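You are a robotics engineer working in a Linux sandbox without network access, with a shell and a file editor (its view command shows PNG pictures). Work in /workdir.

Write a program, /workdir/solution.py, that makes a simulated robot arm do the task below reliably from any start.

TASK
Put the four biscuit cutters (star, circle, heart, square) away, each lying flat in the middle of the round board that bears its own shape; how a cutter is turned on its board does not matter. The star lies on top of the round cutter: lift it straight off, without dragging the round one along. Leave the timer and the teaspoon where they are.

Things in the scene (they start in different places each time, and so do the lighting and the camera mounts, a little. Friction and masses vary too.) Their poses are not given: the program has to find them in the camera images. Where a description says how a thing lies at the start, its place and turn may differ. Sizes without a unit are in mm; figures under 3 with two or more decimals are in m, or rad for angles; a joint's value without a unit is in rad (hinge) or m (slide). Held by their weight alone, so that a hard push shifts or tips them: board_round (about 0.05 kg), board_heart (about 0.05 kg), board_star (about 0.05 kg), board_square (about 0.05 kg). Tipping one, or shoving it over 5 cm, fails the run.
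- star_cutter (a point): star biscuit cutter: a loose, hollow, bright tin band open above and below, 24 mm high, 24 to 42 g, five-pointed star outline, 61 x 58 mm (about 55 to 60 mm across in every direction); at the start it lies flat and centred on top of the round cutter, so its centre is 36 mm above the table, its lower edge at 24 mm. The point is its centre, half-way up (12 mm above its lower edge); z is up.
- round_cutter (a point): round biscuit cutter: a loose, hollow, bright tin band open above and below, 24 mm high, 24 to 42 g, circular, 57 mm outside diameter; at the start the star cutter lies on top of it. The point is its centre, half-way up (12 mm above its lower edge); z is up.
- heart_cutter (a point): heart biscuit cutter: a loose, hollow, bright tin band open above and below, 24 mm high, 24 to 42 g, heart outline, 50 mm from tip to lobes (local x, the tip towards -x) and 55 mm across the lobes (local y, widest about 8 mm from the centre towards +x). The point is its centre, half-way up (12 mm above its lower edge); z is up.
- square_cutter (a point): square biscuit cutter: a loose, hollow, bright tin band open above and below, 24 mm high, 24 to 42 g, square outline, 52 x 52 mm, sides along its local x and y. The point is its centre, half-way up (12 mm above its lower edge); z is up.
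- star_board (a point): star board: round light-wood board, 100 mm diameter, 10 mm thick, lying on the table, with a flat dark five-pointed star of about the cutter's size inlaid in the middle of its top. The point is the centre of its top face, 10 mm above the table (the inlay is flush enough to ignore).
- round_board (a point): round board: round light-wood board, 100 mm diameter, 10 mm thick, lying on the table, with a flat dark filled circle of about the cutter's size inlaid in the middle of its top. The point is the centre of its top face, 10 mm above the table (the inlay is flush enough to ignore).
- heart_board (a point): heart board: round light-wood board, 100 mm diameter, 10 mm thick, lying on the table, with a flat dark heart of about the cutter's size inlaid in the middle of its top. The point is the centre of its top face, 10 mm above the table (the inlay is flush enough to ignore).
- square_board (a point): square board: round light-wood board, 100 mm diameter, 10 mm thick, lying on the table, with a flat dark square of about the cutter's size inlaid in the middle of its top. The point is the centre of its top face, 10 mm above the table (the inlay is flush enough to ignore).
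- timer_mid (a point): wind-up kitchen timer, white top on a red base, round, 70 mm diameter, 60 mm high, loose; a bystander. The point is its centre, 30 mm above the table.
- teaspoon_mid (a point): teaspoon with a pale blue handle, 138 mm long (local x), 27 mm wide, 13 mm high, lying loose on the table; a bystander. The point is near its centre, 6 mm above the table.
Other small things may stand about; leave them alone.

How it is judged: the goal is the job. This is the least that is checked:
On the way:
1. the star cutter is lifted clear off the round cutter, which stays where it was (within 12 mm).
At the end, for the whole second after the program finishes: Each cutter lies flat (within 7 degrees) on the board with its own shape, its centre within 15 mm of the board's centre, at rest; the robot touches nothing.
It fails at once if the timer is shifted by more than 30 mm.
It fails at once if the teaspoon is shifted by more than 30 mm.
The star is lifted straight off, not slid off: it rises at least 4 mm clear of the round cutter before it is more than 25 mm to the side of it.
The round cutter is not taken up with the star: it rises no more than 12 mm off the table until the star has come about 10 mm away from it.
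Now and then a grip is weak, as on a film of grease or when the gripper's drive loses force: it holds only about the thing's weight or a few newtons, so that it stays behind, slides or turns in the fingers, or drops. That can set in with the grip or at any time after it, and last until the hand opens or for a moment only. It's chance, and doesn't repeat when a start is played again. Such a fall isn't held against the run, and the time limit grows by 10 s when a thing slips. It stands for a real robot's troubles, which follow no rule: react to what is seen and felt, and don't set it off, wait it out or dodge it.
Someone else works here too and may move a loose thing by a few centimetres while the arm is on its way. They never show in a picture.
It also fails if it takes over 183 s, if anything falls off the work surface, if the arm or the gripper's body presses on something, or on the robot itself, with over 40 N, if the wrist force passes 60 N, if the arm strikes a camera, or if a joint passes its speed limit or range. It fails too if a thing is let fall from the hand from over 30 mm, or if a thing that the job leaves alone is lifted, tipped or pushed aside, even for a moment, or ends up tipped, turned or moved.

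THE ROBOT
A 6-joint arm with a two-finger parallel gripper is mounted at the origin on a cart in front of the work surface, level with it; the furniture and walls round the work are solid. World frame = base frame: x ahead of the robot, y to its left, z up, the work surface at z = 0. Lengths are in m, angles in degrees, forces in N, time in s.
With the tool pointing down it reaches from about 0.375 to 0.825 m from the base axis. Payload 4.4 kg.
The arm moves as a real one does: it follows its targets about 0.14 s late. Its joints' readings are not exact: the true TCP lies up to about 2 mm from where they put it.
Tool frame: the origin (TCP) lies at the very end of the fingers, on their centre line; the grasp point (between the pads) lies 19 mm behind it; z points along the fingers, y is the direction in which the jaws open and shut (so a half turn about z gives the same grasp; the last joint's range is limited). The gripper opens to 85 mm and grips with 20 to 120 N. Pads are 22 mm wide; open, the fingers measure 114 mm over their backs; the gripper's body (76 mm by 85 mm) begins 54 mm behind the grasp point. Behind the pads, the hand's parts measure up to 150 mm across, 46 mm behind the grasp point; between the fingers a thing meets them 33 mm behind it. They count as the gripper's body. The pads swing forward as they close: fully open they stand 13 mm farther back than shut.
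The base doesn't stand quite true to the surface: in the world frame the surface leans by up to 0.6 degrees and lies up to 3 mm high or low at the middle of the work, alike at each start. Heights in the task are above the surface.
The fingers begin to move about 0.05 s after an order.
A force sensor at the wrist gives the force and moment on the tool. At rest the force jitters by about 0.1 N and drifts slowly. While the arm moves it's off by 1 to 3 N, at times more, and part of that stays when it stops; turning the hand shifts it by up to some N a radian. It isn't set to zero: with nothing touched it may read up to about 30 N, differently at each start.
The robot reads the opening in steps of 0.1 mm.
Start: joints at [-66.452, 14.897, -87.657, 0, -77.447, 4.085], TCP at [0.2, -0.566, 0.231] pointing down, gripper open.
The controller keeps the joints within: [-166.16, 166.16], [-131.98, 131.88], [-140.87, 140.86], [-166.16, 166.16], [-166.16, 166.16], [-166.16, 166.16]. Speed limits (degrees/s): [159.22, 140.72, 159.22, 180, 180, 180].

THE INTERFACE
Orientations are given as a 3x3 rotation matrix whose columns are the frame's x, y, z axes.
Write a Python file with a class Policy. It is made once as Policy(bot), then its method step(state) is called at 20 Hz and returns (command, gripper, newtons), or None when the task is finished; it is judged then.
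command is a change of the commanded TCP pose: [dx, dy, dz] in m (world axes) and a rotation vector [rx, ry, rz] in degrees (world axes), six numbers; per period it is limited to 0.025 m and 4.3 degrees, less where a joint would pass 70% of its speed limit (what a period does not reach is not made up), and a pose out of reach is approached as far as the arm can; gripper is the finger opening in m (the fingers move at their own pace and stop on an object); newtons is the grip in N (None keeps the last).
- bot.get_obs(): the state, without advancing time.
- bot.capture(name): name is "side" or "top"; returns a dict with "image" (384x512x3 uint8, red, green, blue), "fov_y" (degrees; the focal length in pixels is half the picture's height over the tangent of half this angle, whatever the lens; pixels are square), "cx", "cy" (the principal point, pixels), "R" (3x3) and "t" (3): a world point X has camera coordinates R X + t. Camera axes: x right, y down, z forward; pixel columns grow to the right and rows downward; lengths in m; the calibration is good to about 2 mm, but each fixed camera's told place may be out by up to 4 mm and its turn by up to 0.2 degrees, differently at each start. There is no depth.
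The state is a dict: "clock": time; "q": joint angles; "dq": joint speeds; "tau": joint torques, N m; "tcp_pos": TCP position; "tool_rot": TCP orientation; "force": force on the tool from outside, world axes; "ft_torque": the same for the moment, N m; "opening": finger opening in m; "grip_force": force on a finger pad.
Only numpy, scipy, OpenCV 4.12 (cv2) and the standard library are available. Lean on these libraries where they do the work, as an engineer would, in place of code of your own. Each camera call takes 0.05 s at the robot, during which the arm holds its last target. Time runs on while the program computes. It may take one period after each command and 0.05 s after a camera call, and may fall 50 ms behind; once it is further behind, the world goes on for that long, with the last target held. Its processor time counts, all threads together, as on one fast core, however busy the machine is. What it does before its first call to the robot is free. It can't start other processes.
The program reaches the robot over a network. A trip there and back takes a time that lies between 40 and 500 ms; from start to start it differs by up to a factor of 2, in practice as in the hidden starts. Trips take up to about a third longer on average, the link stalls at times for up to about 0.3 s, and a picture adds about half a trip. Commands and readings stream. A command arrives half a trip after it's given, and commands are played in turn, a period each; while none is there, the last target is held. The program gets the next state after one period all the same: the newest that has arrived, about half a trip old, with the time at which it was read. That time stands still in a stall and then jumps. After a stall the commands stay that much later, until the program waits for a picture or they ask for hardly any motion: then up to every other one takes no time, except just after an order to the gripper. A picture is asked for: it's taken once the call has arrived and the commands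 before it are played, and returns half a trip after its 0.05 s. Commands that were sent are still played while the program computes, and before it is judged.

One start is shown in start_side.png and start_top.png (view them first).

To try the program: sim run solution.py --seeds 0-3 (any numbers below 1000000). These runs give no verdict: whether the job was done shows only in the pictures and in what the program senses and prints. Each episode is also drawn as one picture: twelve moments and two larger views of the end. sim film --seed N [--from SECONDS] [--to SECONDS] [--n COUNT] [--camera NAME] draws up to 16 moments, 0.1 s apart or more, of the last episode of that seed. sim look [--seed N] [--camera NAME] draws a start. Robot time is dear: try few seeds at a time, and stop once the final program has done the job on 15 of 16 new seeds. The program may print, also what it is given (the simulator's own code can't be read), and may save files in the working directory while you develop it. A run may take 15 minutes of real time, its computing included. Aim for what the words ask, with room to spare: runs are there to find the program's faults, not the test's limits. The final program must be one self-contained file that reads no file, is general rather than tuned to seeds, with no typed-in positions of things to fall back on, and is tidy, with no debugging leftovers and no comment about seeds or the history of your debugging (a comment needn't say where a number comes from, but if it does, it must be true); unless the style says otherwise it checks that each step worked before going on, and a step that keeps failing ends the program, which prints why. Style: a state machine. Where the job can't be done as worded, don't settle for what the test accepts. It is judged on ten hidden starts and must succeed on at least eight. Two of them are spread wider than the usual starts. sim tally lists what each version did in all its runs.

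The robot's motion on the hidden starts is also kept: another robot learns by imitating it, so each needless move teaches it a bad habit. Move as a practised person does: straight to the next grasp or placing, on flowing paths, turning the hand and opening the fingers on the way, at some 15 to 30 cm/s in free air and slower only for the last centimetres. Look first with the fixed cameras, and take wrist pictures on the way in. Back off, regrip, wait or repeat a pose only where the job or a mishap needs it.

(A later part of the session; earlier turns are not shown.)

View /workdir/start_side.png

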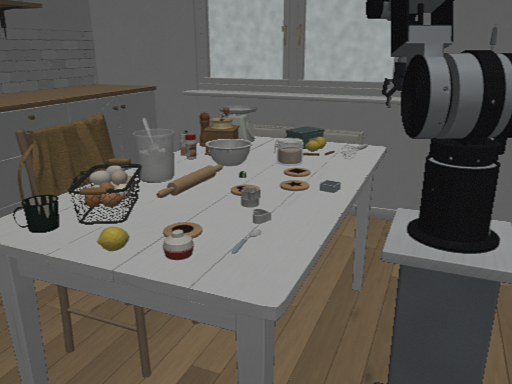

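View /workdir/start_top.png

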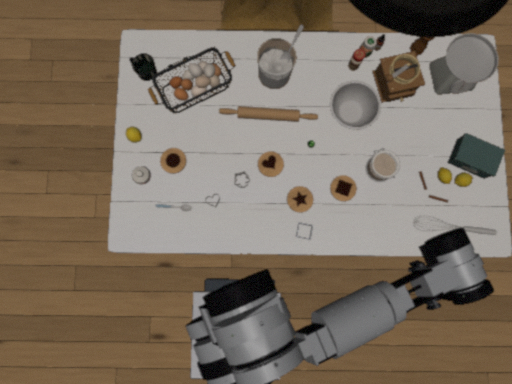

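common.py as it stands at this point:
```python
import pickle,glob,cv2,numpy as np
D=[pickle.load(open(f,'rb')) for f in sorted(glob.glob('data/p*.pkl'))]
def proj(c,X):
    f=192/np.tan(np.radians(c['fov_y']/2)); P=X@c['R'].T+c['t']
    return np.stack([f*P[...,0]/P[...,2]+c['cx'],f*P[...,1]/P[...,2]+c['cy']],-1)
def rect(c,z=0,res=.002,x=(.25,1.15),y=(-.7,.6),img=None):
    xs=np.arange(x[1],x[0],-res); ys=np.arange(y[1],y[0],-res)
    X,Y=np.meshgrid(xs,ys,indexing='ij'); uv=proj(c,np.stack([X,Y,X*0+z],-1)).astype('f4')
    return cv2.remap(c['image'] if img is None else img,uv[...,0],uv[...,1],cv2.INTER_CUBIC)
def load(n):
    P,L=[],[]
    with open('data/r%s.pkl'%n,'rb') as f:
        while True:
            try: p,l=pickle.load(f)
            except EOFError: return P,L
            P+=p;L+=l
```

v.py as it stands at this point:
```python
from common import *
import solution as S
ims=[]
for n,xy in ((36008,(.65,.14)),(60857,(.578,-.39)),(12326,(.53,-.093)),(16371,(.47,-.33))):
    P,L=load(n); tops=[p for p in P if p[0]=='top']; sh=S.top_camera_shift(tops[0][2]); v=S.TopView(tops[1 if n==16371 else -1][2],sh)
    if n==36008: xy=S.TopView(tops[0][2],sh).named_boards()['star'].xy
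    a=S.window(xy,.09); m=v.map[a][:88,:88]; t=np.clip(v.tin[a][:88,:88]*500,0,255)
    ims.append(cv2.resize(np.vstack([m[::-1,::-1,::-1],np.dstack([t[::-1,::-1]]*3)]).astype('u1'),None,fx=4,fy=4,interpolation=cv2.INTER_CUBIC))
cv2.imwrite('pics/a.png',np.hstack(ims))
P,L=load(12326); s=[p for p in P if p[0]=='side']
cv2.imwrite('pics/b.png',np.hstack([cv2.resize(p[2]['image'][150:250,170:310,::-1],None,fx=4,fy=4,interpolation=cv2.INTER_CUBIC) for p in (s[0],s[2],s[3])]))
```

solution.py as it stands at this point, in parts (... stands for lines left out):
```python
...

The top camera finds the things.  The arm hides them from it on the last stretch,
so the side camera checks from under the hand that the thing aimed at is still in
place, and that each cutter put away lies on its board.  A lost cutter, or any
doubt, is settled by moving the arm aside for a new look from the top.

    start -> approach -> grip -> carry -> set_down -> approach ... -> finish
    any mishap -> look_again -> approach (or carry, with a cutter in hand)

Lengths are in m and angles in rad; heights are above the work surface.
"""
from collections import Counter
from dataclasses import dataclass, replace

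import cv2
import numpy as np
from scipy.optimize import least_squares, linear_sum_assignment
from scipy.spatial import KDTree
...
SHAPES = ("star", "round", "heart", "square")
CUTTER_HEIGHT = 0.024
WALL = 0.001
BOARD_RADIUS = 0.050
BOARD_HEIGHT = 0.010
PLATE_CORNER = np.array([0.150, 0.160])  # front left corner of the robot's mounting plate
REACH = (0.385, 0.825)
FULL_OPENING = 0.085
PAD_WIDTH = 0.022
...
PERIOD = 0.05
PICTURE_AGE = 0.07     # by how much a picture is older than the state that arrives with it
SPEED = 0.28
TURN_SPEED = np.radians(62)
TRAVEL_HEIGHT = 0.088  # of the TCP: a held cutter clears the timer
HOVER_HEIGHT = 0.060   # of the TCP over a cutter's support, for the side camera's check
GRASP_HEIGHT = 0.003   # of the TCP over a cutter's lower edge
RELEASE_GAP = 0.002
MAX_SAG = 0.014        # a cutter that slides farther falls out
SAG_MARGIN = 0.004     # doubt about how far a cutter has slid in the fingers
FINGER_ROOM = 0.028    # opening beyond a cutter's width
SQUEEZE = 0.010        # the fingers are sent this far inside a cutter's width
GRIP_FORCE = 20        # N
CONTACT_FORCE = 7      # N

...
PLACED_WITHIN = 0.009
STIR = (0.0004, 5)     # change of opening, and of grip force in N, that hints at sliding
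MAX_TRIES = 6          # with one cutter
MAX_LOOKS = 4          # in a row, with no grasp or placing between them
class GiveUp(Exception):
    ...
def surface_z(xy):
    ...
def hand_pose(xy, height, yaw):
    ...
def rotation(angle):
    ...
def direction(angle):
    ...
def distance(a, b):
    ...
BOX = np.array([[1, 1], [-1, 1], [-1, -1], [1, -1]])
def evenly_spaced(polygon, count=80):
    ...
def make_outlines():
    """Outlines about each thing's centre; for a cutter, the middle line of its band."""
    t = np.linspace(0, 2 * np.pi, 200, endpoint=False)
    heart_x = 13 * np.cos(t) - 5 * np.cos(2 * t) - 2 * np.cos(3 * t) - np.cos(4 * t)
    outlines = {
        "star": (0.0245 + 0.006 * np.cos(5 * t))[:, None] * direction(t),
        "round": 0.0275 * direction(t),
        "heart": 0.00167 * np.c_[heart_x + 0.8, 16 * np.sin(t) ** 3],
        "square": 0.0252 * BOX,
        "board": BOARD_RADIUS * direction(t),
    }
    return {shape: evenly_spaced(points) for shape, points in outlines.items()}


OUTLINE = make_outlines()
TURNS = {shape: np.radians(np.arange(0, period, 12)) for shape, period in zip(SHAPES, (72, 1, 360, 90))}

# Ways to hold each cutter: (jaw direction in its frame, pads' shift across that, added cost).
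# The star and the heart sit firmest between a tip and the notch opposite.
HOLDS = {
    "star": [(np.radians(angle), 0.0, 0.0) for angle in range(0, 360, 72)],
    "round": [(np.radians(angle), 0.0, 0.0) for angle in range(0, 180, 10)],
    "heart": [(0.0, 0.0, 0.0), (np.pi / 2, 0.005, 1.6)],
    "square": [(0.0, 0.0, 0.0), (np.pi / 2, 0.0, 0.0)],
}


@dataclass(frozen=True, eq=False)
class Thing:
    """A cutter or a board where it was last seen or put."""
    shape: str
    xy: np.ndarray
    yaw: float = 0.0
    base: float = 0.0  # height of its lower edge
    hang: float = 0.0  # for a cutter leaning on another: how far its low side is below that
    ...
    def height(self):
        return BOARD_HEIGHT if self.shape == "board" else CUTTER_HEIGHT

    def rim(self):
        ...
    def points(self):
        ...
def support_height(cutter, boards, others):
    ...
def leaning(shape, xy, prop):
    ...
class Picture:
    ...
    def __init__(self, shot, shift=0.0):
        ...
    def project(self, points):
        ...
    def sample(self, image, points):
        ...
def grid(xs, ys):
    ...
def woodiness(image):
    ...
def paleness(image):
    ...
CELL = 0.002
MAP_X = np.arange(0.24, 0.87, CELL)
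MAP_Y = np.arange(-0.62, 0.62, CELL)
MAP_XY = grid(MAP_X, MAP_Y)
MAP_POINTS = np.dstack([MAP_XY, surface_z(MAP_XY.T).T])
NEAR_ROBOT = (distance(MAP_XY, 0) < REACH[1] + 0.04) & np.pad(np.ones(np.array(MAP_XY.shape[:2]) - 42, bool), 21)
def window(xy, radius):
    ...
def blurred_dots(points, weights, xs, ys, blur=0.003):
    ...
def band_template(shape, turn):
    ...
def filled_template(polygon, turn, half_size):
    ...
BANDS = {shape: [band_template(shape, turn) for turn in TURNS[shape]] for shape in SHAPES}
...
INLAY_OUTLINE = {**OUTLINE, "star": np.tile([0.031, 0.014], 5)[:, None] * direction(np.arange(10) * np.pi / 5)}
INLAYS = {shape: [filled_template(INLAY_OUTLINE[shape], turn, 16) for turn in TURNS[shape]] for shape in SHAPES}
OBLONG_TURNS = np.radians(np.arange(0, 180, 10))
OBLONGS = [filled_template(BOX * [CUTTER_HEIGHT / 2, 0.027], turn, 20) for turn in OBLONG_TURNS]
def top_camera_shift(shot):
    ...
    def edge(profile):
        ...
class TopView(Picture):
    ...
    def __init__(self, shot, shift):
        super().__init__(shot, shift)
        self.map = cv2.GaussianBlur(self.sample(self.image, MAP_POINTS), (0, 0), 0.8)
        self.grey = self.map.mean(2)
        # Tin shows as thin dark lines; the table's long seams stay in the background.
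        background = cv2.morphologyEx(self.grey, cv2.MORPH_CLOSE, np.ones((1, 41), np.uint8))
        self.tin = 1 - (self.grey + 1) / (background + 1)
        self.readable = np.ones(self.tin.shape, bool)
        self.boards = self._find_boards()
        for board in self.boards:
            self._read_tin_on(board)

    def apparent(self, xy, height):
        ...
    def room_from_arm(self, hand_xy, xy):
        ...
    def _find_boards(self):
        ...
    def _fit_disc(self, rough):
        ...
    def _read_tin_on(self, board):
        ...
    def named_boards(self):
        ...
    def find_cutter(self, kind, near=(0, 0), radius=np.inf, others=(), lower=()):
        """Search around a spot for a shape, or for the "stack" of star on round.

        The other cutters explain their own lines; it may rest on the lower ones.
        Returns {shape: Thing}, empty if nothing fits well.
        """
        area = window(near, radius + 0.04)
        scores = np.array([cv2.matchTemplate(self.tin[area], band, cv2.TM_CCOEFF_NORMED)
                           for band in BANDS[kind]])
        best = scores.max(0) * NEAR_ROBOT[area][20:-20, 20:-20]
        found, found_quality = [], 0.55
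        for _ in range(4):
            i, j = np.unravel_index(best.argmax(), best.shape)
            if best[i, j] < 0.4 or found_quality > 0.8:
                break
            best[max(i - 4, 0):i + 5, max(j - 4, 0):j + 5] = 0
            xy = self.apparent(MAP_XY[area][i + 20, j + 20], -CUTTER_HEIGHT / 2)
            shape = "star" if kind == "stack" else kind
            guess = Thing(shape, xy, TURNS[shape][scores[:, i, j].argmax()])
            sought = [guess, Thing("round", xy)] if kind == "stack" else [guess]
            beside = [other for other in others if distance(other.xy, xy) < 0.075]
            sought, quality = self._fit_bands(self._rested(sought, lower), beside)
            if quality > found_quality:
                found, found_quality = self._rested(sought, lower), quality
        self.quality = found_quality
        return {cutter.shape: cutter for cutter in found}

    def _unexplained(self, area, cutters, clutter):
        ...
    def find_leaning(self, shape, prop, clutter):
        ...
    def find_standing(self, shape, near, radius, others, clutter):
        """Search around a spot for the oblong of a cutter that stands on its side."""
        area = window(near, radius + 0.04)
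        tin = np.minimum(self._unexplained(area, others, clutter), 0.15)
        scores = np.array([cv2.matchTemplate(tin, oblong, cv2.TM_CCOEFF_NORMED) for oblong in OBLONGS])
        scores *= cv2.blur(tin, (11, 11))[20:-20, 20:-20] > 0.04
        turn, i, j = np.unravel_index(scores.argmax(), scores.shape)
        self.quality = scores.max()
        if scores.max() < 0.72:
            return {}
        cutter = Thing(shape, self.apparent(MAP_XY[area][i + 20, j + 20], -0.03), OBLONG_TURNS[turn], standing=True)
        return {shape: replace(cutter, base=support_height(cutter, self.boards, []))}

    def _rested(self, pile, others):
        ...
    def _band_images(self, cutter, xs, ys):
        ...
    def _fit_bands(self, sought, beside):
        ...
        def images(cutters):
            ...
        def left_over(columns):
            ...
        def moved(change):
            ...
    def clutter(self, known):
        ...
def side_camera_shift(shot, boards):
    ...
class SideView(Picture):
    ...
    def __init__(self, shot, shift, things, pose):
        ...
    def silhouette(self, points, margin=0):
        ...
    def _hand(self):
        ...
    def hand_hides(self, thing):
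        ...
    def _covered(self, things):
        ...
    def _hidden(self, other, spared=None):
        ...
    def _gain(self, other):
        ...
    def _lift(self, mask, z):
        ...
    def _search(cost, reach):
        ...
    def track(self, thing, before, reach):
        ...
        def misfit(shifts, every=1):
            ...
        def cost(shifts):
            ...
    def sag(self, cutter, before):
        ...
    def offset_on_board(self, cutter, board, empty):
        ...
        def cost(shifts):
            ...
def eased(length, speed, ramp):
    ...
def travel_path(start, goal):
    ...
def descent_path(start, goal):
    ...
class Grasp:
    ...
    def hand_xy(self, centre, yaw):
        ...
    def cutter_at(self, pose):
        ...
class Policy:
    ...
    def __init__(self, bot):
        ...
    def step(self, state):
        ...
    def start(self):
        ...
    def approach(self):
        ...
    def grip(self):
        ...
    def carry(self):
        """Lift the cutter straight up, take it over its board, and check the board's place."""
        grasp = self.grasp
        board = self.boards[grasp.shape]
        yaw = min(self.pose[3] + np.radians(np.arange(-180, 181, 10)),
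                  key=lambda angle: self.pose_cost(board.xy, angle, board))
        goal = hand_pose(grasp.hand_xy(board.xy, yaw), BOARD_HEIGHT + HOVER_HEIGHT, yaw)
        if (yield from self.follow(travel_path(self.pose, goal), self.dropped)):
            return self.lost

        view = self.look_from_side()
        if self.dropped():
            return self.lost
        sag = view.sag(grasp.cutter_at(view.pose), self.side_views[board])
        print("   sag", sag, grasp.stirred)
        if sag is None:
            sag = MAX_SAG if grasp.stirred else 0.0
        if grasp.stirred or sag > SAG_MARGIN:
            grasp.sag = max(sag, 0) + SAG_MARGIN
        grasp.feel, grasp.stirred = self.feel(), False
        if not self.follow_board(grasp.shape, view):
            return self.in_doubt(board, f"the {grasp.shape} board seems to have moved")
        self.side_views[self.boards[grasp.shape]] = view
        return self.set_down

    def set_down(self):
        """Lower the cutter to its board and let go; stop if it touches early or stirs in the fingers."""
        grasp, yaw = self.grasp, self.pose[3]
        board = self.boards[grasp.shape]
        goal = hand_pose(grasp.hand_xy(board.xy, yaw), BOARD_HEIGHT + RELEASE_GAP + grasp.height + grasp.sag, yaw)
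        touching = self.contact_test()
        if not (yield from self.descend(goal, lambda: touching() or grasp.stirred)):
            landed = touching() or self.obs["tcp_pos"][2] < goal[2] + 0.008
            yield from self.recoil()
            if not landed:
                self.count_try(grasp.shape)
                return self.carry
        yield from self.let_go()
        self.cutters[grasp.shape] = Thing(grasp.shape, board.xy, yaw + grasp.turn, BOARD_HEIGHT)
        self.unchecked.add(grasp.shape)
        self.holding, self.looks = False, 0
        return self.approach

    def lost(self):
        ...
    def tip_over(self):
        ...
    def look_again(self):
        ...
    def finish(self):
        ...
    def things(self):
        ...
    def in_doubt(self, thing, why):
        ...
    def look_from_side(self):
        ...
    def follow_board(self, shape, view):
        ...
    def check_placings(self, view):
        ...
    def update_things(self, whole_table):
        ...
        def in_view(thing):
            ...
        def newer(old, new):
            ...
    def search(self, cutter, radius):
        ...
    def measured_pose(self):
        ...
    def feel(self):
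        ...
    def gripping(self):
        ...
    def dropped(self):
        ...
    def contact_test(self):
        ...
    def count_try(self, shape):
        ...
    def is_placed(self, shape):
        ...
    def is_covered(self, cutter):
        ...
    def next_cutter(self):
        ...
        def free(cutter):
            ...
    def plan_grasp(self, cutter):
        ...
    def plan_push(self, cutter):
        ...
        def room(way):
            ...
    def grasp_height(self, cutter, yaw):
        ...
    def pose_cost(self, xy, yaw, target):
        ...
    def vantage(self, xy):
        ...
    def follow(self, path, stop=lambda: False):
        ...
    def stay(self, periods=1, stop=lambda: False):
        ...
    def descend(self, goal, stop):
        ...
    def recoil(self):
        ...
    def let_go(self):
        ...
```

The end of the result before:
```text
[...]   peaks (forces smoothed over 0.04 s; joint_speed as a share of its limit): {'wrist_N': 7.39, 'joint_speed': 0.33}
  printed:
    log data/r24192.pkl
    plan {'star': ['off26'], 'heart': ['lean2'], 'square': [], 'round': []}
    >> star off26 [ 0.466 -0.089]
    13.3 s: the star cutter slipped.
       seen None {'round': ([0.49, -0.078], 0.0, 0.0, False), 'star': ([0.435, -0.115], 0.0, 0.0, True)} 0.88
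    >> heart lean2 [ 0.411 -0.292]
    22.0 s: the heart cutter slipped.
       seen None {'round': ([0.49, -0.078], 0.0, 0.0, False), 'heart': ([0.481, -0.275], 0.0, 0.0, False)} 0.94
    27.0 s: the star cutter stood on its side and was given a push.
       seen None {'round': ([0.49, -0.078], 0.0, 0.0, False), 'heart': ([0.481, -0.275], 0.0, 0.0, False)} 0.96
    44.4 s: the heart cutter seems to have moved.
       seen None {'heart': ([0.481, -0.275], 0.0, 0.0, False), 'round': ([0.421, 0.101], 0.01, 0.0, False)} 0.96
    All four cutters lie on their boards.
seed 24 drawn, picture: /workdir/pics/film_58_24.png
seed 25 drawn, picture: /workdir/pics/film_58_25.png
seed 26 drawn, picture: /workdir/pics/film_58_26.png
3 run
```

```bash
cd /workdir; python3 - <<'E'
from common import *
P,L=load(24192); s=[p for p in P if p[0]=='side']; print([round(p[1],1) for p in s])
a=[p for p in s if 22<p[1]<25][0]; b=[p for p in s if 44<p[1]<44.8][0]
u=proj(a[2],np.array([.481,-.275,.012])).astype(int)
cv2.imwrite('pics/b.png',np.hstack([cv2.resize(p[2]['image'][u[1]-35:u[1]+25,u[0]-35:u[0]+35,::-1],None,fx=8,fy=8,interpolation=cv2.INTER_CUBIC) for p in (a,b)]))
E
sed -n '1,140p' solution.py >/dev/null; sed -n '/^class SideView/,$p' solution.py
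```

View /workdir/pics/b.png

```text
[0.6, 2.9, 5.9, 8.9, 15.3, 16.6, 23.9, 29.0, 30.5, 33.5, 36.6, 40.3, 44.4, 46.0, 47.5, 51.8, 53.9]
class SideView(Picture):
    """A side picture, with what was known to lie on the table and where the hand was."""

    def __init__(self, shot, shift, things, pose):
        super().__init__(shot, shift)
        smooth = cv2.GaussianBlur(self.image, (0, 0), 0.7)
        self.grey, self.pale = smooth.mean(2), paleness(smooth)
        self.things = set(things)
        self.pose = pose

    def silhouette(self, points, margin=0):
        """Share of each pixel that a convex body covers, grown by a margin in pixels."""
        corners = cv2.convexHull(np.float32(self.project(points)))[:, 0]
        size = np.array(self.grey.shape[::-1])
        low = np.clip(np.floor(corners.min(0)).astype(int) - 1, 0, size - 1)
        high = np.clip(np.ceil(corners.max(0)).astype(int) + 2, low + 1, size)
        fine = np.zeros(6 * (high - low)[::-1], np.float32)
        cv2.fillConvexPoly(fine, np.int32(np.rint((corners - low + 0.5) * 6 - 0.5)), 1)
        cover = np.zeros_like(self.grey)
        cover[low[1]:high[1], low[0]:high[0]] = cv2.resize(fine, tuple(high - low), interpolation=cv2.INTER_AREA)
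        return cv2.dilate(cover, np.ones((2 * margin + 1,) * 2, np.uint8))

    def _hand(self):
        """Corners of a body that encloses the hand, a cutter in it, and the wrist."""
        turn = rotation(self.pose[3])
        levels = (((0.03, 0.055), -0.003), ((0.05, 0.08), 0.06), ((0.05, 0.08), 0.4))
        return np.vstack([np.c_[(BOX * half) @ turn.T, np.full(4, z)] for half, z in levels]) + self.pose[:3]

    def hand_hides(self, thing):
        cover = self.silhouette(thing.points())
        return np.sum(cover * self.silhouette(self._hand(), 2)) > 0.3 * cover.sum()

    def _covered(self, things):
        mask = np.zeros(self.grey.shape, bool)
        for thing in things:
            mask |= self.silhouette(thing.points(), 2) > 0
        return mask

    def _hidden(self, other, spared=None):
        """Pixels taken by the hand, or by things that aren't at the same place in the other view."""
        return self._covered(self.things - other.things - {spared}) | (self.silhouette(self._hand(), 2) > 0)

    def _gain(self, other):
        """The factor that brings this picture to the other's exposure."""
        return np.median((other.grey[::4, ::4] + 1) / (self.grey[::4, ::4] + 1))

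    def _lift(self, mask, z):
        """The world points at height z that the mask's pixels show."""
        pixels = np.argwhere(mask)[:, ::-1]
        rays = np.c_[(pixels - self.principal) / self.focal, np.ones(len(pixels))] @ self.R
        return self.eye + rays * (z - self.eye[2]) / rays[:, 2:]

    @staticmethod
    def _search(cost, reach):
        """The shift on the table, up to reach each way, that costs least."""
        best = np.zeros(3)
        for span, step in ((reach, 0.004), (0.003, 0.001)):
            steps = np.arange(-round(span / step), round(span / step) + 1) * step
            shifts = best + np.c_[grid(steps, steps).reshape(-1, 2), np.zeros(len(steps) ** 2)]
            best = shifts[cost(shifts[:, None]).argmin()]
        return best

    def track(self, thing, before, reach):
        """How far a thing has moved since an earlier view; None if it can't be matched."""
        mask = self.silhouette(thing.points(), 2) > 0
        hidden = self._hidden(before)
        shown = mask & ~before._hidden(self)
        if thing.shape == "board":  # it may have slid behind a cutter, or out from behind one
            cutters = self._covered(other for other in self.things if other.shape != "board")
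            hidden, shown = hidden | cutters, shown & ~cutters
        if np.sum(shown & ~hidden) < 0.2 * mask.sum():
            return np.zeros(2)
        then, now = (before.pale, self.pale) if thing.shape == "board" else (before.grey, self.grey)
        then, now = then[shown], np.where(hidden, np.nan, now * self._gain(before)).astype(np.float32)
        limit = max(0.25 * np.ptp(np.percentile(then, [5, 95])), 5)
        points = self._lift(shown, thing.points()[:, 2].mean())

        def misfit(shifts, every=1):
            return abs(self.sample(now, points[::every] + shifts) - then[::every]) / limit

        def cost(shifts):
            squares = np.minimum(misfit(shifts, 1 + len(shifts) * len(points) // 100000), 1) ** 2
            return (np.nansum(squares, axis=1) + 3) / (np.sum(squares >= 0, axis=1) + 3)

        for span in sorted({0.0, reach}):
            shift = self._search(cost, span)
            errors = misfit(shift[None, None])
            self.bad = np.sum(errors > 1) / max(np.sum(errors >= 0), 1)
            if np.sum(errors > 1) < (0.12 if span else 0.03) * np.sum(errors >= 0):
                return shift[:2]
        return None

    def sag(self, cutter, before):
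        """How far a held cutter hangs below its given place, against the background of an earlier view.

        Returns None if it doesn't stand out from that background.
        """
        points, drops = cutter.points(), np.arange(-0.008, 0.024, 0.001)
        swept = self.silhouette(np.vstack([points, points - [0, 0, drops[-1]]]), 1) > 0
        swept[:int(self.project(points[len(points) // 2:])[:, 1].max())] = False  # above the near rim
        table = np.percentile(before.image[cv2.dilate(np.uint8(swept), np.ones((25, 25))) > 0], 80, axis=0)
        then = np.where(before._hidden(self)[swept, None], table, before.image[swept])
        now = self.image[swept] * self._gain(before)
        known = ~self._covered(self.things - before.things)[swept]
        changed = known & (distance(now, then) > 20)
        if changed.sum() < 10:
            return None
        tin = np.median(now[changed], axis=0)
        # Towards 1 where a pixel has turned to tin, towards -1 where it still shows the background.
        evidence = known * (distance(now, then) - distance(now, tin)) / np.maximum(distance(then, tin), 40)
        down_to_edge = np.maximum.accumulate(cv2.blur(self.silhouette(points), (1, 3))[::-1], axis=0)[::-1]
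        slides = self.project(points.mean(0) - np.outer(drops, [0, 0, 1])) - self.project(points.mean(0))
        cover = cv2.remap(down_to_edge, np.float32(np.argwhere(swept)[:, ::-1] - slides[:, None]), None, cv2.INTER_LINEAR)
        sag = drops[np.argmax(cover @ evidence)]
        return sag if sag > -SAG_MARGIN else None

    def offset_on_board(self, cutter, board, empty):
        """How far a cutter lies from where it was put, given a view of its board still empty.

        Returns None if no cutter shows on the board.
        """
        face = self.silhouette(board.points()) > 0.9
        bare = empty.pale < np.percentile(empty.pale[face], 25) + 0.12 * np.median(empty.grey[face])
        shown = face & bare & ~self._hidden(empty, cutter) & ~empty._hidden(self)
        if shown.sum() < 0.3 * face.sum():
            return None
        change = (self.pale - empty.pale)[shown]
        change = np.minimum(change, np.percentile(change, 85))
        change = (change - change.mean()) / (change.std() + 1)
        drawn = cv2.GaussianBlur(self.silhouette(cutter.points()), (0, 0), 0.8)
        points = self._lift(shown, surface_z(board.xy) + BOARD_HEIGHT)

        def cost(shifts):
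            cover = self.sample(drawn, points - shifts)
            return -(cover @ change) / (len(change) * cover.std(axis=1) + 1e-6)

        shift = self._search(cost, 0.024)
        self.corr = -cost(shift[None, None])[0]
        return shift[:2] if cost(shift[None, None])[0] < -0.6 else None


# ==================================================================== paths
def eased(length, speed, ramp):
    """Share of a move done after each period: smooth ramps around a steady speed."""
    ramp_steps = round(ramp / PERIOD)
    steady_steps = max(int(np.ceil(length / speed / PERIOD)), ramp_steps)
    pace = np.convolve(np.ones(steady_steps), np.sin(np.pi * (np.arange(ramp_steps) + 0.5) / ramp_steps))
    return np.cumsum(pace) / pace.sum()


def travel_path(start, goal):
    """Poses (x, y, z, yaw) of an arch: up to the travelling height, across, and down to the goal."""
    way = max(distance(start[:2], goal[:2]), abs(goal[3] - start[3]) * SPEED / TURN_SPEED)
    top = max(goal[2], TRAVEL_HEIGHT if distance(start[:2], goal[:2]) > 0.02 else 0)
    across, rise, dip = eased(way, SPEED, 0.55), eased(top - start[2], 0.2, 0.45), eased(0, 1, 0.3)
    if start[2] > top:
        rise = across ** 2
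    elif top - start[2] > 0.03:
        across = np.r_[np.zeros(np.searchsorted(rise, 0.35)), across]
    if way < 0.001:
        across = np.ones(1)
    steps = max(len(across), len(rise))
    across, rise = (np.pad(shares, (0, steps - len(shares)), "edge") for shares in (across, rise))
    path = start + np.outer(across, goal - start)
    path[:, 2] = start[2] + rise * (top - start[2]) + np.pad(dip, (steps - len(dip), 0)) * (goal[2] - top)
    # Bow the path outwards where it would cut too close to the base.
    radius, bow = distance(path[:, :2], 0), 4 * across * (1 - across)
    push = np.max((REACH[0] - radius[bow > 0.2]) / bow[bow > 0.2], initial=0)
    path[:, :2] *= (1 + push * bow / radius)[:, None]
    return path


def descent_path(start, goal):
    """Poses that line up over the goal early and slow down for the last centimetres."""
    steps = round((0.85 + 8 * distance(start[:2], goal[:2])) / PERIOD)
    u = (np.arange(steps) + 0.5) / steps
    pace = u * (1 - u) ** 1.7
    down = np.cumsum(pace) / pace.sum()
    across = np.sin(np.minimum(u / 0.65, 1) * np.pi / 2) ** 2
    return start + np.c_[across, across, down, across] * (goal - start)


# ==================================================================== the state machine
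@dataclass
class Grasp:
    """How a cutter is to be held, or is held."""
    shape: str
    yaw: float          # of the hand when it grips
    offset: np.ndarray  # from the cutter's centre to the TCP, in the hand's axes
    turn: float         # of the cutter relative to the hand
    width: float
    slack: float        # by how much the true width may differ
    height: float = 0.0  # of the TCP over the cutter's lower edge
    sag: float = 0.0    # allowance for the cutter having slid down since
    feel: object = None  # opening and grip force when last seen to sit right
    stirred: bool = False  # whether they have changed since

    def hand_xy(self, centre, yaw):
        return centre + rotation(yaw) @ self.offset

    def cutter_at(self, pose):
        xy = pose[:2] - rotation(pose[3]) @ self.offset
        return Thing(self.shape, xy, pose[3] + self.turn, pose[2] - self.height - surface_z(xy))


class Policy:
    """Each state is a generator that yields commands and returns the next state."""

    def __init__(self, bot):
        self.bot = bot
        self.obs = None
        self.pose = self.home = None  # x, y, z, yaw: as commanded, and at the start
        self.pace = np.zeros(4)       # last change of the commanded pose
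        self.opening = FULL_OPENING
        self.top_shift = self.side_shift = self.top = self.clutter = None
        self.boards, self.cutters = {}, {}  # by shape; a cutter in hand or lost is left out
        self.side_views = {}          # per thing, a side view that shows it where it lies
        self.unchecked = set()        # cutters put down and not yet seen on their boards
        self.grasp = None
        self.holding = False
        self.fallen = None            # a cutter that slipped, where the hand was then
        self.doubt = None             # the thing to look at again
        self.tries, self.looks = Counter(), 0
        self.state = self.start()

    def step(self, state):
        self.obs = state
        if self.holding and np.any(abs(self.feel() - self.grasp.feel) > STIR):
            self.grasp.stirred = True
        while self.state is not None:
            try:
                return next(self.state), self.opening, GRIP_FORCE
            except StopIteration as done:
                self.state = done.value() if done.value else None
            except GiveUp as reason:
                print(f"Giving up: {reason}.")
                self.state = None
        return None

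    # ---------------------------------------------------------------- states
    def start(self):
        """Correct both cameras and find everything."""
        self.pose = self.home = self.measured_pose()
        for _ in range(MAX_LOOKS):
            shot = self.bot.capture("top")
            self.top_shift = top_camera_shift(shot)
            self.top = TopView(shot, self.top_shift)
            self.boards, self.cutters = self.top.named_boards(), {}
            for kind in ("stack", "heart", "square"):
                self.cutters.update(self.top.find_cutter(kind))
            if len(self.boards) == len(self.cutters) == len(SHAPES):
                break
            yield from self.stay()
        else:
            raise GiveUp(f"found only the boards {list(self.boards)} and the cutters {list(self.cutters)}")
        self.clutter = self.top.clutter(self.things())
        shot = self.bot.capture("side")
        self.side_shift = side_camera_shift(shot, list(self.boards.values()))
        self.side_views = dict.fromkeys(self.things(), SideView(shot, self.side_shift, self.things(), self.pose))
        return self.approach

    def approach(self):
        """Go to the next cutter; from above it, check the last placing and the cutter's place."""
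        cutter = self.next_cutter()
        if cutter is None:
            return self.finish
        if cutter.standing:
            return self.tip_over
        grasp = self.grasp = self.plan_grasp(cutter)
        xy = grasp.hand_xy(cutter.xy, grasp.yaw)
        path = travel_path(self.pose, hand_pose(xy, cutter.base + HOVER_HEIGHT, grasp.yaw))
        yield from self.follow(path[:len(path) // 2])
        self.opening = min(grasp.width + FINGER_ROOM, FULL_OPENING)
        yield from self.follow(path[len(path) // 2:])

        view = self.look_from_side()
        for shape in SHAPES:
            if not self.is_placed(shape):
                self.follow_board(shape, view)
        if not self.check_placings(view):
            return self.look_again
        shift = view.track(cutter, self.side_views[cutter], 0.0)
        if shift is None:
            return self.in_doubt(cutter, f"the {cutter.shape} cutter seems to have moved")
        self.cutters[cutter.shape] = replace(cutter, xy=cutter.xy + shift)
        return self.grip

    def grip(self):
        """Go down around the cutter and close the fingers on it."""
        grasp = self.grasp
        cutter = self.cutters[grasp.shape]
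        self.count_try(grasp.shape)
        height = cutter.base + self.grasp_height(cutter, grasp.yaw)
        goal = hand_pose(grasp.hand_xy(cutter.xy, grasp.yaw), height, grasp.yaw)
        if not (yield from self.descend(goal, self.contact_test())):
            yield from self.recoil()
            return self.in_doubt(cutter, f"the fingers did not get down around the {grasp.shape} cutter")
< truncated lines 299-371 >
...s[cutter.shape]
        way = self.plan_push(cutter)
        azimuth = np.arctan2(cutter.xy[1], cutter.xy[0])
        yaw = azimuth + (cutter.yaw - azimuth + np.pi / 2) % np.pi - np.pi / 2
        behind = cutter.xy - 0.035 * way
        self.opening = 0.0
        yield from self.follow(travel_path(self.pose, hand_pose(behind, cutter.base + 0.075, yaw)))
        if (yield from self.descend(hand_pose(behind, cutter.base + 0.029, yaw), self.contact_test())):
            # The fingers rise as they push, so that their friction helps to tip it.
            push = 0.05 * eased(0.05, 0.08, 0.3)
            rise = 0.65 * np.maximum(push - 0.006, 0)
            yield from self.follow(self.pose + np.c_[np.outer(push, way), rise, 0 * push], self.contact_test())
        yield from self.recoil()
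        self.fallen = Thing(cutter.shape, cutter.xy + 0.04 * way, base=np.inf)
        self.looks = 0
        return self.in_doubt(self.fallen, f"the {cutter.shape} cutter stood on its side and was given a push")

    def look_again(self):
        """Move the arm out of the top camera's way, no farther than needed, and find things anew."""
        self.looks += 1
        if self.looks > MAX_LOOKS:
            raise GiveUp(f"the {self.doubt.shape} near {np.round(self.doubt.xy, 2)} "
                         f"could not be made out in {MAX_LOOKS} looks")
        whole_table = self.looks > 1
        yield from self.follow(travel_path(self.pose, self.home if whole_table else self.vantage(self.doubt.xy)))
        if not self.holding:
            self.opening = max(self.opening, FULL_OPENING - SQUEEZE)
        self.top = TopView(self.bot.capture("top"), self.top_shift)
        missing = self.update_things(whole_table)
        if missing:
            self.doubt = missing
            return self.look_again
        view = self.look_from_side()
        self.side_views = {thing: self.side_views.get(thing, view) for thing in self.things()}
        return self.carry if self.holding else self.approach

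    def finish(self):
        """Lift the hand clear; make sure of the last placing, and that the others still stand."""
        if self.unchecked:
            yield from self.follow(travel_path(self.pose, hand_pose(self.pose[:2], TRAVEL_HEIGHT, self.pose[3])))
            view = self.look_from_side()
            if not self.check_placings(view):
                return self.look_again
            for cutter in self.cutters.values():
                if cutter in self.side_views and view.track(cutter, self.side_views[cutter], 0.0) is None:
                    return self.in_doubt(cutter, f"the {cutter.shape} cutter seems to have moved")
        print("All four cutters lie on their boards.")
        return None

    # ---------------------------------------------------------------- seeing and feeling
    def things(self):
        return [*self.boards.values(), *self.cutters.values()]

    def in_doubt(self, thing, why):
        print(f"{self.obs['clock']:.1f} s: {why}.")
        self.doubt = thing
        return self.look_again

    def look_from_side(self):
        before = self.obs
        shot = self.bot.capture("side")
        self.obs = self.bot.get_obs()
        pose = self.measured_pose()
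        share = PICTURE_AGE / max(self.obs["clock"] - before["clock"], PICTURE_AGE)
        pose[:3] += share * (before["tcp_pos"] - pose[:3])
        return SideView(shot, self.side_shift, self.things(), pose)

    def follow_board(self, shape, view):
        """Take an empty board's place from a side view; False if it can't be matched."""
        board = self.boards[shape]
        shift = view.track(board, self.side_views[board], 0.06)
        if shift is not None and distance(shift, 0) > 0.0015:
            moved = self.boards[shape] = replace(board, xy=board.xy + shift)
            view.things = view.things - {board} | {moved}
            self.side_views[moved] = view
        return shift is not None

    def check_placings(self, view):
        """Confirm the cutters just put down; False if one needs a look from the top."""
        for shape in sorted(self.unchecked):
            cutter, board = self.cutters[shape], self.boards[shape]
            if view.hand_hides(board) or self.is_covered(cutter):
                continue
            offset = view.offset_on_board(cutter, board, self.side_views[board])
            if offset is None or distance(offset, 0) > PLACED_WITHIN:
                self.in_doubt(cutter, f"the {shape} cutter does not show in the middle of its board")
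                return False
            self.unchecked.remove(shape)
            self.side_views[cutter] = view
        return True

    def update_things(self, whole_table):
        """Take the things' places from the top view; returns a thing that should show and doesn't."""

        def in_view(thing):
            return thing is self.doubt or self.top.room_from_arm(self.pose[:2], thing.xy) > BOARD_RADIUS

        def newer(old, new):
            """An unmoved thing keeps its identity, and with it its side view."""
            return old if old and old is not self.doubt and distance(old.xy, new.xy) < 0.002 else new

        for shape, board in self.boards.items():
            seen = min(self.top.boards, key=lambda found: distance(found.xy, board.xy), default=None)
            if seen and distance(seen.xy, board.xy) < 0.07:
                self.boards[shape] = newer(board, seen)
            elif in_view(board):
                return board

        # From the top down: a cutter that has fallen lies on whatever it overlaps.
        sought = sorted(filter(in_view, self.cutters.values()), key=lambda cutter: -cutter.base)
        if self.fallen:
            sought.insert(0, self.fallen)
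        updated = set()
        for cutter in sought:
            if cutter.shape in updated or self.is_covered(cutter):
                continue
            found = self.search(cutter, 0.15 if cutter is self.fallen else 0.06)
            if whole_table and not found:
                found = self.search(cutter, np.inf)
            if not found:
                return cutter
            for shape, seen in found.items():
                self.cutters[shape] = newer(self.cutters.get(shape), seen)
            updated |= set(found)
            self.unchecked -= updated
            self.fallen = None
        return None

    def search(self, cutter, radius):
        """Find a cutter near its last place: on the round one, flat, leaning on another, or on its side."""
        others = [other for other in self.cutters.values() if other.shape != cutter.shape]
        lower = [other for other in others if other.base < cutter.base]
        if cutter.shape == "star" and cutter.base >= CUTTER_HEIGHT and "round" in self.cutters:
            if stack := self.top.find_cutter("stack", cutter.xy, radius):
                return stack
        found = self.top.find_cutter(cutter.shape, cutter.xy, radius, others, lower)
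        for prop in lower:
            seen = found.get(cutter.shape)
            if seen and seen.base == prop.base + CUTTER_HEIGHT / 2:
                return {seen.shape: leaning(seen.shape, seen.xy, prop)}
            if not seen and distance(prop.xy, cutter.xy) < radius:
                found = self.top.find_leaning(cutter.shape, prop, self.clutter)
        return found or self.top.find_standing(cutter.shape, cutter.xy, min(radius, 0.3), others, self.clutter)

    def measured_pose(self):
        x_axis = self.obs["tool_rot"][:, 0]
        return np.r_[self.obs["tcp_pos"], np.arctan2(x_axis[1], x_axis[0])]

    def feel(self):
        return np.array([self.obs["opening"], self.obs["grip_force"]])

    def gripping(self):
        return self.obs["grip_force"] > 1 and abs(self.obs["opening"] - self.grasp.width) < self.grasp.slack

    def dropped(self):
        return self.obs["opening"] < self.grasp.width - 0.8 * SQUEEZE

    def contact_test(self):
        """A test for a push on the tool, from now on."""
        unloaded = self.obs["force"].copy()
        return lambda: distance(self.obs["force"], unloaded) > CONTACT_FORCE

    # ---------------------------------------------------------------- planning
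    def count_try(self, shape):
        self.tries[shape] += 1
        if self.tries[shape] > MAX_TRIES:
            raise GiveUp(f"the {shape} cutter is not on its board after {MAX_TRIES} tries")

    def is_placed(self, shape):
        cutter = self.cutters.get(shape)
        return (cutter is not None and cutter.base == BOARD_HEIGHT and not cutter.standing
                and distance(cutter.xy, self.boards[shape].xy) <= PLACED_WITHIN)

    def is_covered(self, cutter):
        return any(distance(other.xy, cutter.xy) < 0.05 and other.base > cutter.base
                   for other in self.cutters.values() if other.shape != cutter.shape)

    def next_cutter(self):
        """The nearest cutter still to do that has nothing on it or on its board."""
        def free(cutter):
            return not self.is_covered(cutter) and all(
                distance(other.xy, self.boards[cutter.shape].xy) > 0.07
                for other in self.cutters.values() if other is not cutter)

        to_do = [cutter for cutter in self.cutters.values() if not self.is_placed(cutter.shape)]
        if to_do and not any(map(free, to_do)):
            raise GiveUp("the cutters left block each other")
        return min(filter(free, to_do), key=lambda cutter: distance(cutter.xy, self.pose[:2]), default=None)

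    def plan_grasp(self, cutter):
        """The firm hold that leaves the fingers room and turns the hand least."""
        # A leaning cutter is held across its slope, where it is about as wide as the round one.
        outline, holds, slack = ((OUTLINE["round"], [(np.pi / 2, 0.0, 0.0)], 0.018) if cutter.hang
                                 else (OUTLINE[cutter.shape], HOLDS[cutter.shape], 0.006))
        options = []
        for jaw, shift, cost in holds:
            in_hand = outline @ rotation(np.pi / 2 - jaw).T
            between = in_hand[abs(in_hand[:, 0] - shift) <= PAD_WIDTH / 2, 1]
            offset, width = np.array([shift, (between.max() + between.min()) / 2]), np.ptp(between) + WALL
            cost += 200 * self.grasp_height(cutter, cutter.yaw + jaw - np.pi / 2)
            for half_turns in range(-4, 4):
                yaw = cutter.yaw + jaw - np.pi / 2 + half_turns * np.pi
                grasp = Grasp(cutter.shape, yaw, offset * (-1) ** half_turns, cutter.yaw - yaw, width, slack)
                options.append((cost + self.pose_cost(cutter.xy, yaw, cutter), grasp))
        return min(options, key=lambda option: option[0])[1]

    def plan_push(self, cutter):
        """The way along a standing cutter's axis with more room for the fingers and for its fall."""
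        rims = np.vstack([other.rim() for other in self.cutters.values()])

        def room(way):
            behind, landing = cutter.xy - 0.035 * way, cutter.xy + 0.04 * way
            return min(distance(self.clutter, [[behind], [landing]]).min() - 0.035,
                       distance(rims, landing).min() - 0.02,
                       distance(landing, 0) - REACH[0] + 0.02)

        way = max((direction(cutter.yaw), -direction(cutter.yaw)), key=room)
        if room(way) < 0:
            raise GiveUp(f"the {cutter.shape} cutter stands on its side, with no room to tip it over")
        return way

    def grasp_height(self, cutter, yaw):
        """Height of the TCP over the cutter's lower edge: more if a finger would come down on a board."""
        fingers = cutter.xy + np.outer([-0.04, -0.028, 0.028, 0.04], direction(yaw + np.pi / 2))
        if any(distance(fingers, board.xy).min() < BOARD_RADIUS + 0.012 for board in self.boards.values()):
            return max(GRASP_HEIGHT, BOARD_HEIGHT - cutter.base)
        return GRASP_HEIGHT

    def pose_cost(self, xy, yaw, target):
        """How ill a hand pose suits: the wrist's range, room round the fingers, turning."""
        if abs(np.arctan2(xy[1], xy[0]) - yaw) > np.radians(145):
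            return np.inf
        others = [cutter.rim() for cutter in self.cutters.values() if distance(cutter.xy, target.xy) > 0.027]
        obstacles = np.vstack([self.clutter, *others])
        obstacles = obstacles[distance(obstacles, xy) < 0.11]
        fingers = xy + np.outer([-0.065, -0.04, 0.04, 0.065], direction(yaw + np.pi / 2))
        room = distance(obstacles[:, None], fingers).min(initial=1.0)
        return abs(yaw - self.pose[3]) + 150 * max(0.035 - room, 0)

    def vantage(self, xy):
        """The nearest pose from which the arm leaves a spot in the top camera's view."""
        spots = [radius * direction(angle) for radius in (0.40, 0.46, 0.52, 0.58)
                 for angle in np.radians(np.arange(-36, 49, 4))]
        clear = [spot for spot in [self.pose[:2], *spots] if self.top.room_from_arm(spot, xy) > 0.08]
        if not clear:
            return self.home
        spot = min(clear, key=lambda spot: distance(spot, self.pose[:2]))
        swing = np.arctan2(spot[1], spot[0]) - np.arctan2(self.pose[1], self.pose[0])
        return hand_pose(spot, TRAVEL_HEIGHT, self.pose[3] + swing)

    # ---------------------------------------------------------------- commands
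    def follow(self, path, stop=lambda: False):
        """Command each pose in turn; returns True if the stop test ended it early."""
        for pose in path:
            if stop():
                return True
            self.pace, self.pose = pose - self.pose, pose
            yield [*self.pace[:3], 0, 0, np.degrees(self.pace[3])]
        return False

    def stay(self, periods=1, stop=lambda: False):
        return (yield from self.follow([self.pose] * periods, stop))

    def descend(self, goal, stop):
        """Go down and let the arm catch up; returns whether it arrived with no cause to stop."""
        if (yield from self.follow(descent_path(self.pose, goal), stop)):
            return False
        if (yield from self.stay(30, lambda: stop() or distance(self.obs["tcp_pos"], self.pose[:3]) < 0.003)):
            return not stop()
        # The controller has cut the move short, so its target is where the arm stands.
        self.pose = np.r_[self.obs["tcp_pos"], self.pose[3]]
        return False

    def recoil(self):
        """Take back the part of a descent that the arm has not made yet."""
        rise = max(self.obs["tcp_pos"][2] + 0.001 - self.pose[2], 0)
        steps = int(rise / 0.015) + 1
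        yield from self.follow(self.pose + np.outer(np.arange(1, steps + 1) / steps, [0, 0, rise, 0]))
        yield from self.stay()

    def let_go(self):
        closed = self.obs["opening"]
        self.opening = min(self.grasp.width + FINGER_ROOM, FULL_OPENING)
        if not (yield from self.stay(40, lambda: self.obs["opening"] > min(closed + 0.004, self.opening - 0.002))):
            raise GiveUp("the fingers do not open")
```

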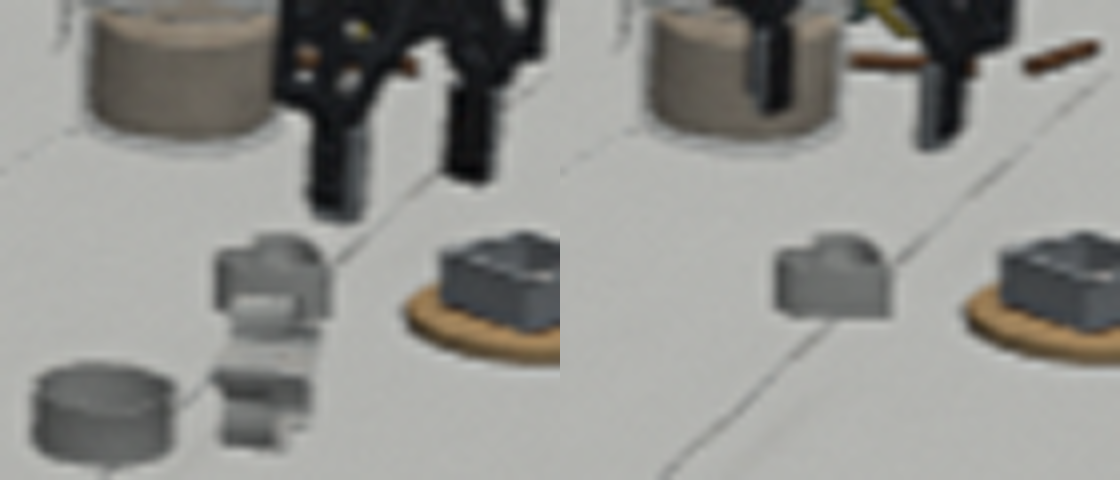

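```bash
cd /workdir; python3 - <<'E'
s=open('solution.py').read()
def rep(a,b):
    global s
    assert s.count(a)==1,a
    s=s.replace(a,b)
rep("        self.quality = found_quality\n","");rep("        self.quality = scores.max()\n","")
rep("            self.bad = np.sum(errors > 1) / max(np.sum(errors >= 0), 1)\n","")
rep("        self.corr = -cost(shift[None, None])[0]\n","");rep('        print("   sag", sag, grasp.stirred)\n',"")
rep('''        return BOARD_HEIGHT if self.shape == "board" else CUTTER_HEIGHT''','''        if self.shape == "board":
            return BOARD_HEIGHT
        return np.ptp(OUTLINE[self.shape]) if self.standing else CUTTER_HEIGHT''')
rep('''        self.grey = self.map.mean(2)
''','''        table = np.median(self.map[NEAR_ROBOT][::20], axis=0) + 1
        self.map *= table.mean() / table  # white balance
        self.grey = self.map.mean(2)
''')
rep('''            landed = touching() or self.obs["tcp_pos"][2] < goal[2] + 0.008
            yield from self.recoil()
            if not landed:
''','''            low = touching() or self.obs["tcp_pos"][2] - goal[2] + grasp.sag < 0.02
            if low:
                self.opening = grasp.wide
            yield from self.recoil()
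            if not low:
''')
rep('''    def hand_xy(self, centre''','''    @property
    def wide(self):
        return min(self.width + FINGER_ROOM, FULL_OPENING)

    def hand_xy(self, centre''')
s=s.replace("min(grasp.width + FINGER_ROOM, FULL_OPENING)","grasp.wide").replace("min(self.grasp.width + FINGER_ROOM, FULL_OPENING)","self.grasp.wide")
a=s.index("        self.looks += 1"); b=s.index("        view = self.look_from_side()\n        self.side_views = {")
s=s[:a]+'''        self.looks += 1
        if self.looks > MAX_LOOKS:
            raise GiveUp(f"{MAX_LOOKS} looks have not settled where the {self.doubt.shape} is")
        for whole_table in (False, True, True):
            goal = self.home if whole_table else self.vantage(self.doubt.xy)
            yield from self.follow(travel_path(self.pose, goal))
            if not self.holding:
                self.opening = max(self.opening, FULL_OPENING - SQUEEZE)
            self.top = TopView(self.bot.capture("top"), self.top_shift)
            missing = self.update_things(whole_table)
            if not missing:
                break
        else:
            raise GiveUp(f"the {missing.shape} last seen near {np.round(missing.xy, 2)} cannot be found")
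'''+s[b:]
rep("np.arange(-36, 49, 4)","np.arange(-40, 41, 4)")
rep('''        self.side_views[self.boards[grasp.shape]] = view
        return self.set_down''','''        self.side_views[self.boards[grasp.shape]] = view
        return self.set_down if self.check_placings(view) else self.look_again''')
rep('''            for cutter in self.cutters.values():
                if cutter in self.side_views and view.track(cutter, self.side_views[cutter], 0.0) is None:
''','''            for shape, cutter in self.cutters.items():
                if shape in self.unchecked:
                    return self.in_doubt(cutter, f"the hand hides the {shape} cutter")
                if view.track(cutter, self.side_views[cutter], 0.0) is None:
''')
rep('''in_doubt(cutter, f"the {cutter.shape} cutter seems to have moved")
        print''','''in_doubt(cutter, f"the {shape} cutter seems to have moved")
        print''')
rep("MAX_SAG = 0.014        # a cutter that slides farther falls out","MAX_SAG = 0.014        # allowed for if a cutter was felt to slide and can't be seen")
rep('''    yaw: float          # of the hand when it grips
    offset: np.ndarray  # from the cutter's centre to the TCP, in the hand's axes
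    turn: float         # of the cutter relative to the hand
    width: float
    slack: float        # by how much the true width may differ
    height: float = 0.0  # of the TCP over the cutter's lower edge
    sag: float = 0.0    # allowance for the cutter having slid down since
    feel: object = None  # opening and grip force when last seen to sit right
''','''    yaw: float             # of the hand when it grips
    offset: np.ndarray     # from the cutter's centre to the TCP, in the hand's axes
    turn: float            # of the cutter relative to the hand
    width: float
    slack: float           # by how much the true width may differ
    height: float = 0.0    # of the TCP over the cutter's lower edge
    sag: float = 0.0       # allowance for the cutter having slid down since
    feel: object = None    # opening and grip force at the grip, or at the last look since
''')
rep('''    base: float = 0.0  # height of its lower edge
    hang: float = 0.0  # for''','''    base: float = 0.0       # height of its lower edge
    hang: float = 0.0       # for''')
rep('''    any mishap -> look_again -> approach (or carry, with a cutter in hand)
''','''    a slip -> lost -> look_again -> approach
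    a doubt -> look_again -> approach (or carry, with a cutter in hand)
    a cutter on its side -> tip_over -> look_again
''')
rep('''        cover = cv2.remap(down_to_edge, np.float32(np.argwhere(swept)[:, ::-1] - slides[:, None]), None, cv2.INTER_LINEAR)
''','''        pixels = np.argwhere(swept)[:, ::-1] - slides[:, None]
        cover = cv2.remap(down_to_edge, np.float32(pixels), None, cv2.INTER_LINEAR)
''')
rep('''    def _hand(self):
        """Corners''','''    def _hand(self):
        """Corners''')
rep('''"""Lift the cutter straight up, take it over its board, and check the board's place."""''','''"""Lift the cutter straight up and take it over its board; check the board, and how the cutter hangs."""''')
rep('''        """How far a thing has moved since an earlier view; None if it can't be matched."""''','''        """How far a thing has moved since an earlier view, up to reach plus a nudge.

        Returns None if it can't be matched; a thing that is hidden counts as unmoved.
        """''')
open('solution.py','w').write(s)
E
awk 'length>120' solution.py; wc -l solution.py; sed -n '/def grip(self/,/def tip_over/p' solution.py
cat > t8.py <<'E'
from common import *
import solution as S
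seen=0
for f in [d['top'] for d in D]+[load(g[6:-4])[0][0][2] for g in glob.glob('data/r*.pkl')]:
    ref=None
    for tint in ([1,1,1],[1.12,1,.85],[.88,1,1.12],[.6,.6,.6],[1.3,1.3,1.3]):
        c=dict(f,image=np.clip(f['image']*np.array(tint),0,255).astype('u1')); v=S.TopView(c,S.top_camera_shift(c)); B=v.named_boards(); C={}
        for k in('stack','heart','square'): C.update(v.find_cutter(k))
        if len(v.boards)!=4 or len(C)!=4: print('miss',tint,len(v.boards),len(C)); continue
        x=np.array([B[s].xy for s in S.SHAPES]+[C[s].xy for s in S.SHAPES])
        if ref is None: ref=x
        elif abs(x-ref).max()>.002: print('off',tint,abs(x-ref).max())
        seen+=1
print(seen)
E
OMP_NUM_THREADS=1 python3 t8.py
```

```text
1137 solution.py
    def grip(self):
        """Go down around the cutter and close the fingers on it."""
        grasp = self.grasp
        cutter = self.cutters[grasp.shape]
        self.count_try(grasp.shape)
        height = cutter.base + self.grasp_height(cutter, grasp.yaw)
        goal = hand_pose(grasp.hand_xy(cutter.xy, grasp.yaw), height, grasp.yaw)
        if not (yield from self.descend(goal, self.contact_test())):
            yield from self.recoil()
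            return self.in_doubt(cutter, f"the fingers did not get down around the {grasp.shape} cutter")

        # The pads swing down as they close: easing up keeps them from pressing the cutter down.
        self.opening = grasp.width - grasp.slack - SQUEEZE / 2
        yield from self.follow(self.pose + np.outer(np.arange(1, 5), [0, 0, 0.0006, 0]))
        yield from self.stay(20, lambda: self.gripping() or self.obs["opening"] < self.opening + 0.002)
        yield from self.stay(2, lambda: self.obs["grip_force"] > 0.9 * GRIP_FORCE)
        if not self.gripping():
            yield from self.let_go()
            return self.in_doubt(cutter, f"the fingers did not close properly on the {grasp.shape} cutter")
        grasp.height = self.obs["tcp_pos"][2] - surface_z(cutter.xy) - cutter.base + cutter.hang
        grasp.width = self.obs["opening"]
        self.opening = grasp.width - SQUEEZE
        grasp.feel, grasp.stirred = self.feel(), self.obs["grip_force"] < GRIP_FORCE / 2
        del self.cutters[grasp.shape]
        self.holding, self.looks = True, 0
        return self.carry

    def carry(self):
        """Lift the cutter straight up and take it over its board; check the board, and how the cutter hangs."""
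        grasp = self.grasp
        board = self.boards[grasp.shape]
        yaw = min(self.pose[3] + np.radians(np.arange(-180, 181, 10)),
                  key=lambda angle: self.pose_cost(board.xy, angle, board))
        goal = hand_pose(grasp.hand_xy(board.xy, yaw), BOARD_HEIGHT + HOVER_HEIGHT, yaw)
        if (yield from self.follow(travel_path(self.pose, goal), self.dropped)):
            return self.lost

        view = self.look_from_side()
        if self.dropped():
            return self.lost
        sag = view.sag(grasp.cutter_at(view.pose), self.side_views[board])
        if sag is None:
            sag = MAX_SAG if grasp.stirred else 0.0
        if grasp.stirred or sag > SAG_MARGIN:
            grasp.sag = max(sag, 0) + SAG_MARGIN
        grasp.feel, grasp.stirred = self.feel(), False
        if not self.follow_board(grasp.shape, view):
            return self.in_doubt(board, f"the {grasp.shape} board seems to have moved")
        self.side_views[self.boards[grasp.shape]] = view
        return self.set_down if self.check_placings(view) else self.look_again

    def set_down(self):
        """Lower the cutter to its board and let go; stop if it touches early or stirs in the fingers."""
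        grasp, yaw = self.grasp, self.pose[3]
        board = self.boards[grasp.shape]
        goal = hand_pose(grasp.hand_xy(board.xy, yaw), BOARD_HEIGHT + RELEASE_GAP + grasp.height + grasp.sag, yaw)
        touching = self.contact_test()
        if not (yield from self.descend(goal, lambda: touching() or grasp.stirred)):
            low = touching() or self.obs["tcp_pos"][2] - goal[2] + grasp.sag < 0.02
            if low:
                self.opening = grasp.wide
            yield from self.recoil()
            if not low:
                self.count_try(grasp.shape)
                return self.carry
        yield from self.let_go()
        self.cutters[grasp.shape] = Thing(grasp.shape, board.xy, yaw + grasp.turn, BOARD_HEIGHT)
        self.unchecked.add(grasp.shape)
        self.holding, self.looks = False, 0
        return self.approach

    def lost(self):
        """The cutter has slipped out of the fingers: slow down and look for it."""
        self.holding = False
        self.fallen = Thing(self.grasp.shape, self.obs["tcp_pos"][:2].copy(), base=np.inf)
        self.opening = self.grasp.wide
        yield from self.follow(self.pose + np.outer(np.cumsum(np.linspace(0.9, 0.1, 6)), self.pace))
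        return self.in_doubt(self.fallen, f"the {self.grasp.shape} cutter slipped")

    def tip_over(self):
off [1.12, 1, 0.85] 0.0037279920290258783
off [0.6, 0.6, 0.6] 0.0022333220736785453
215
```

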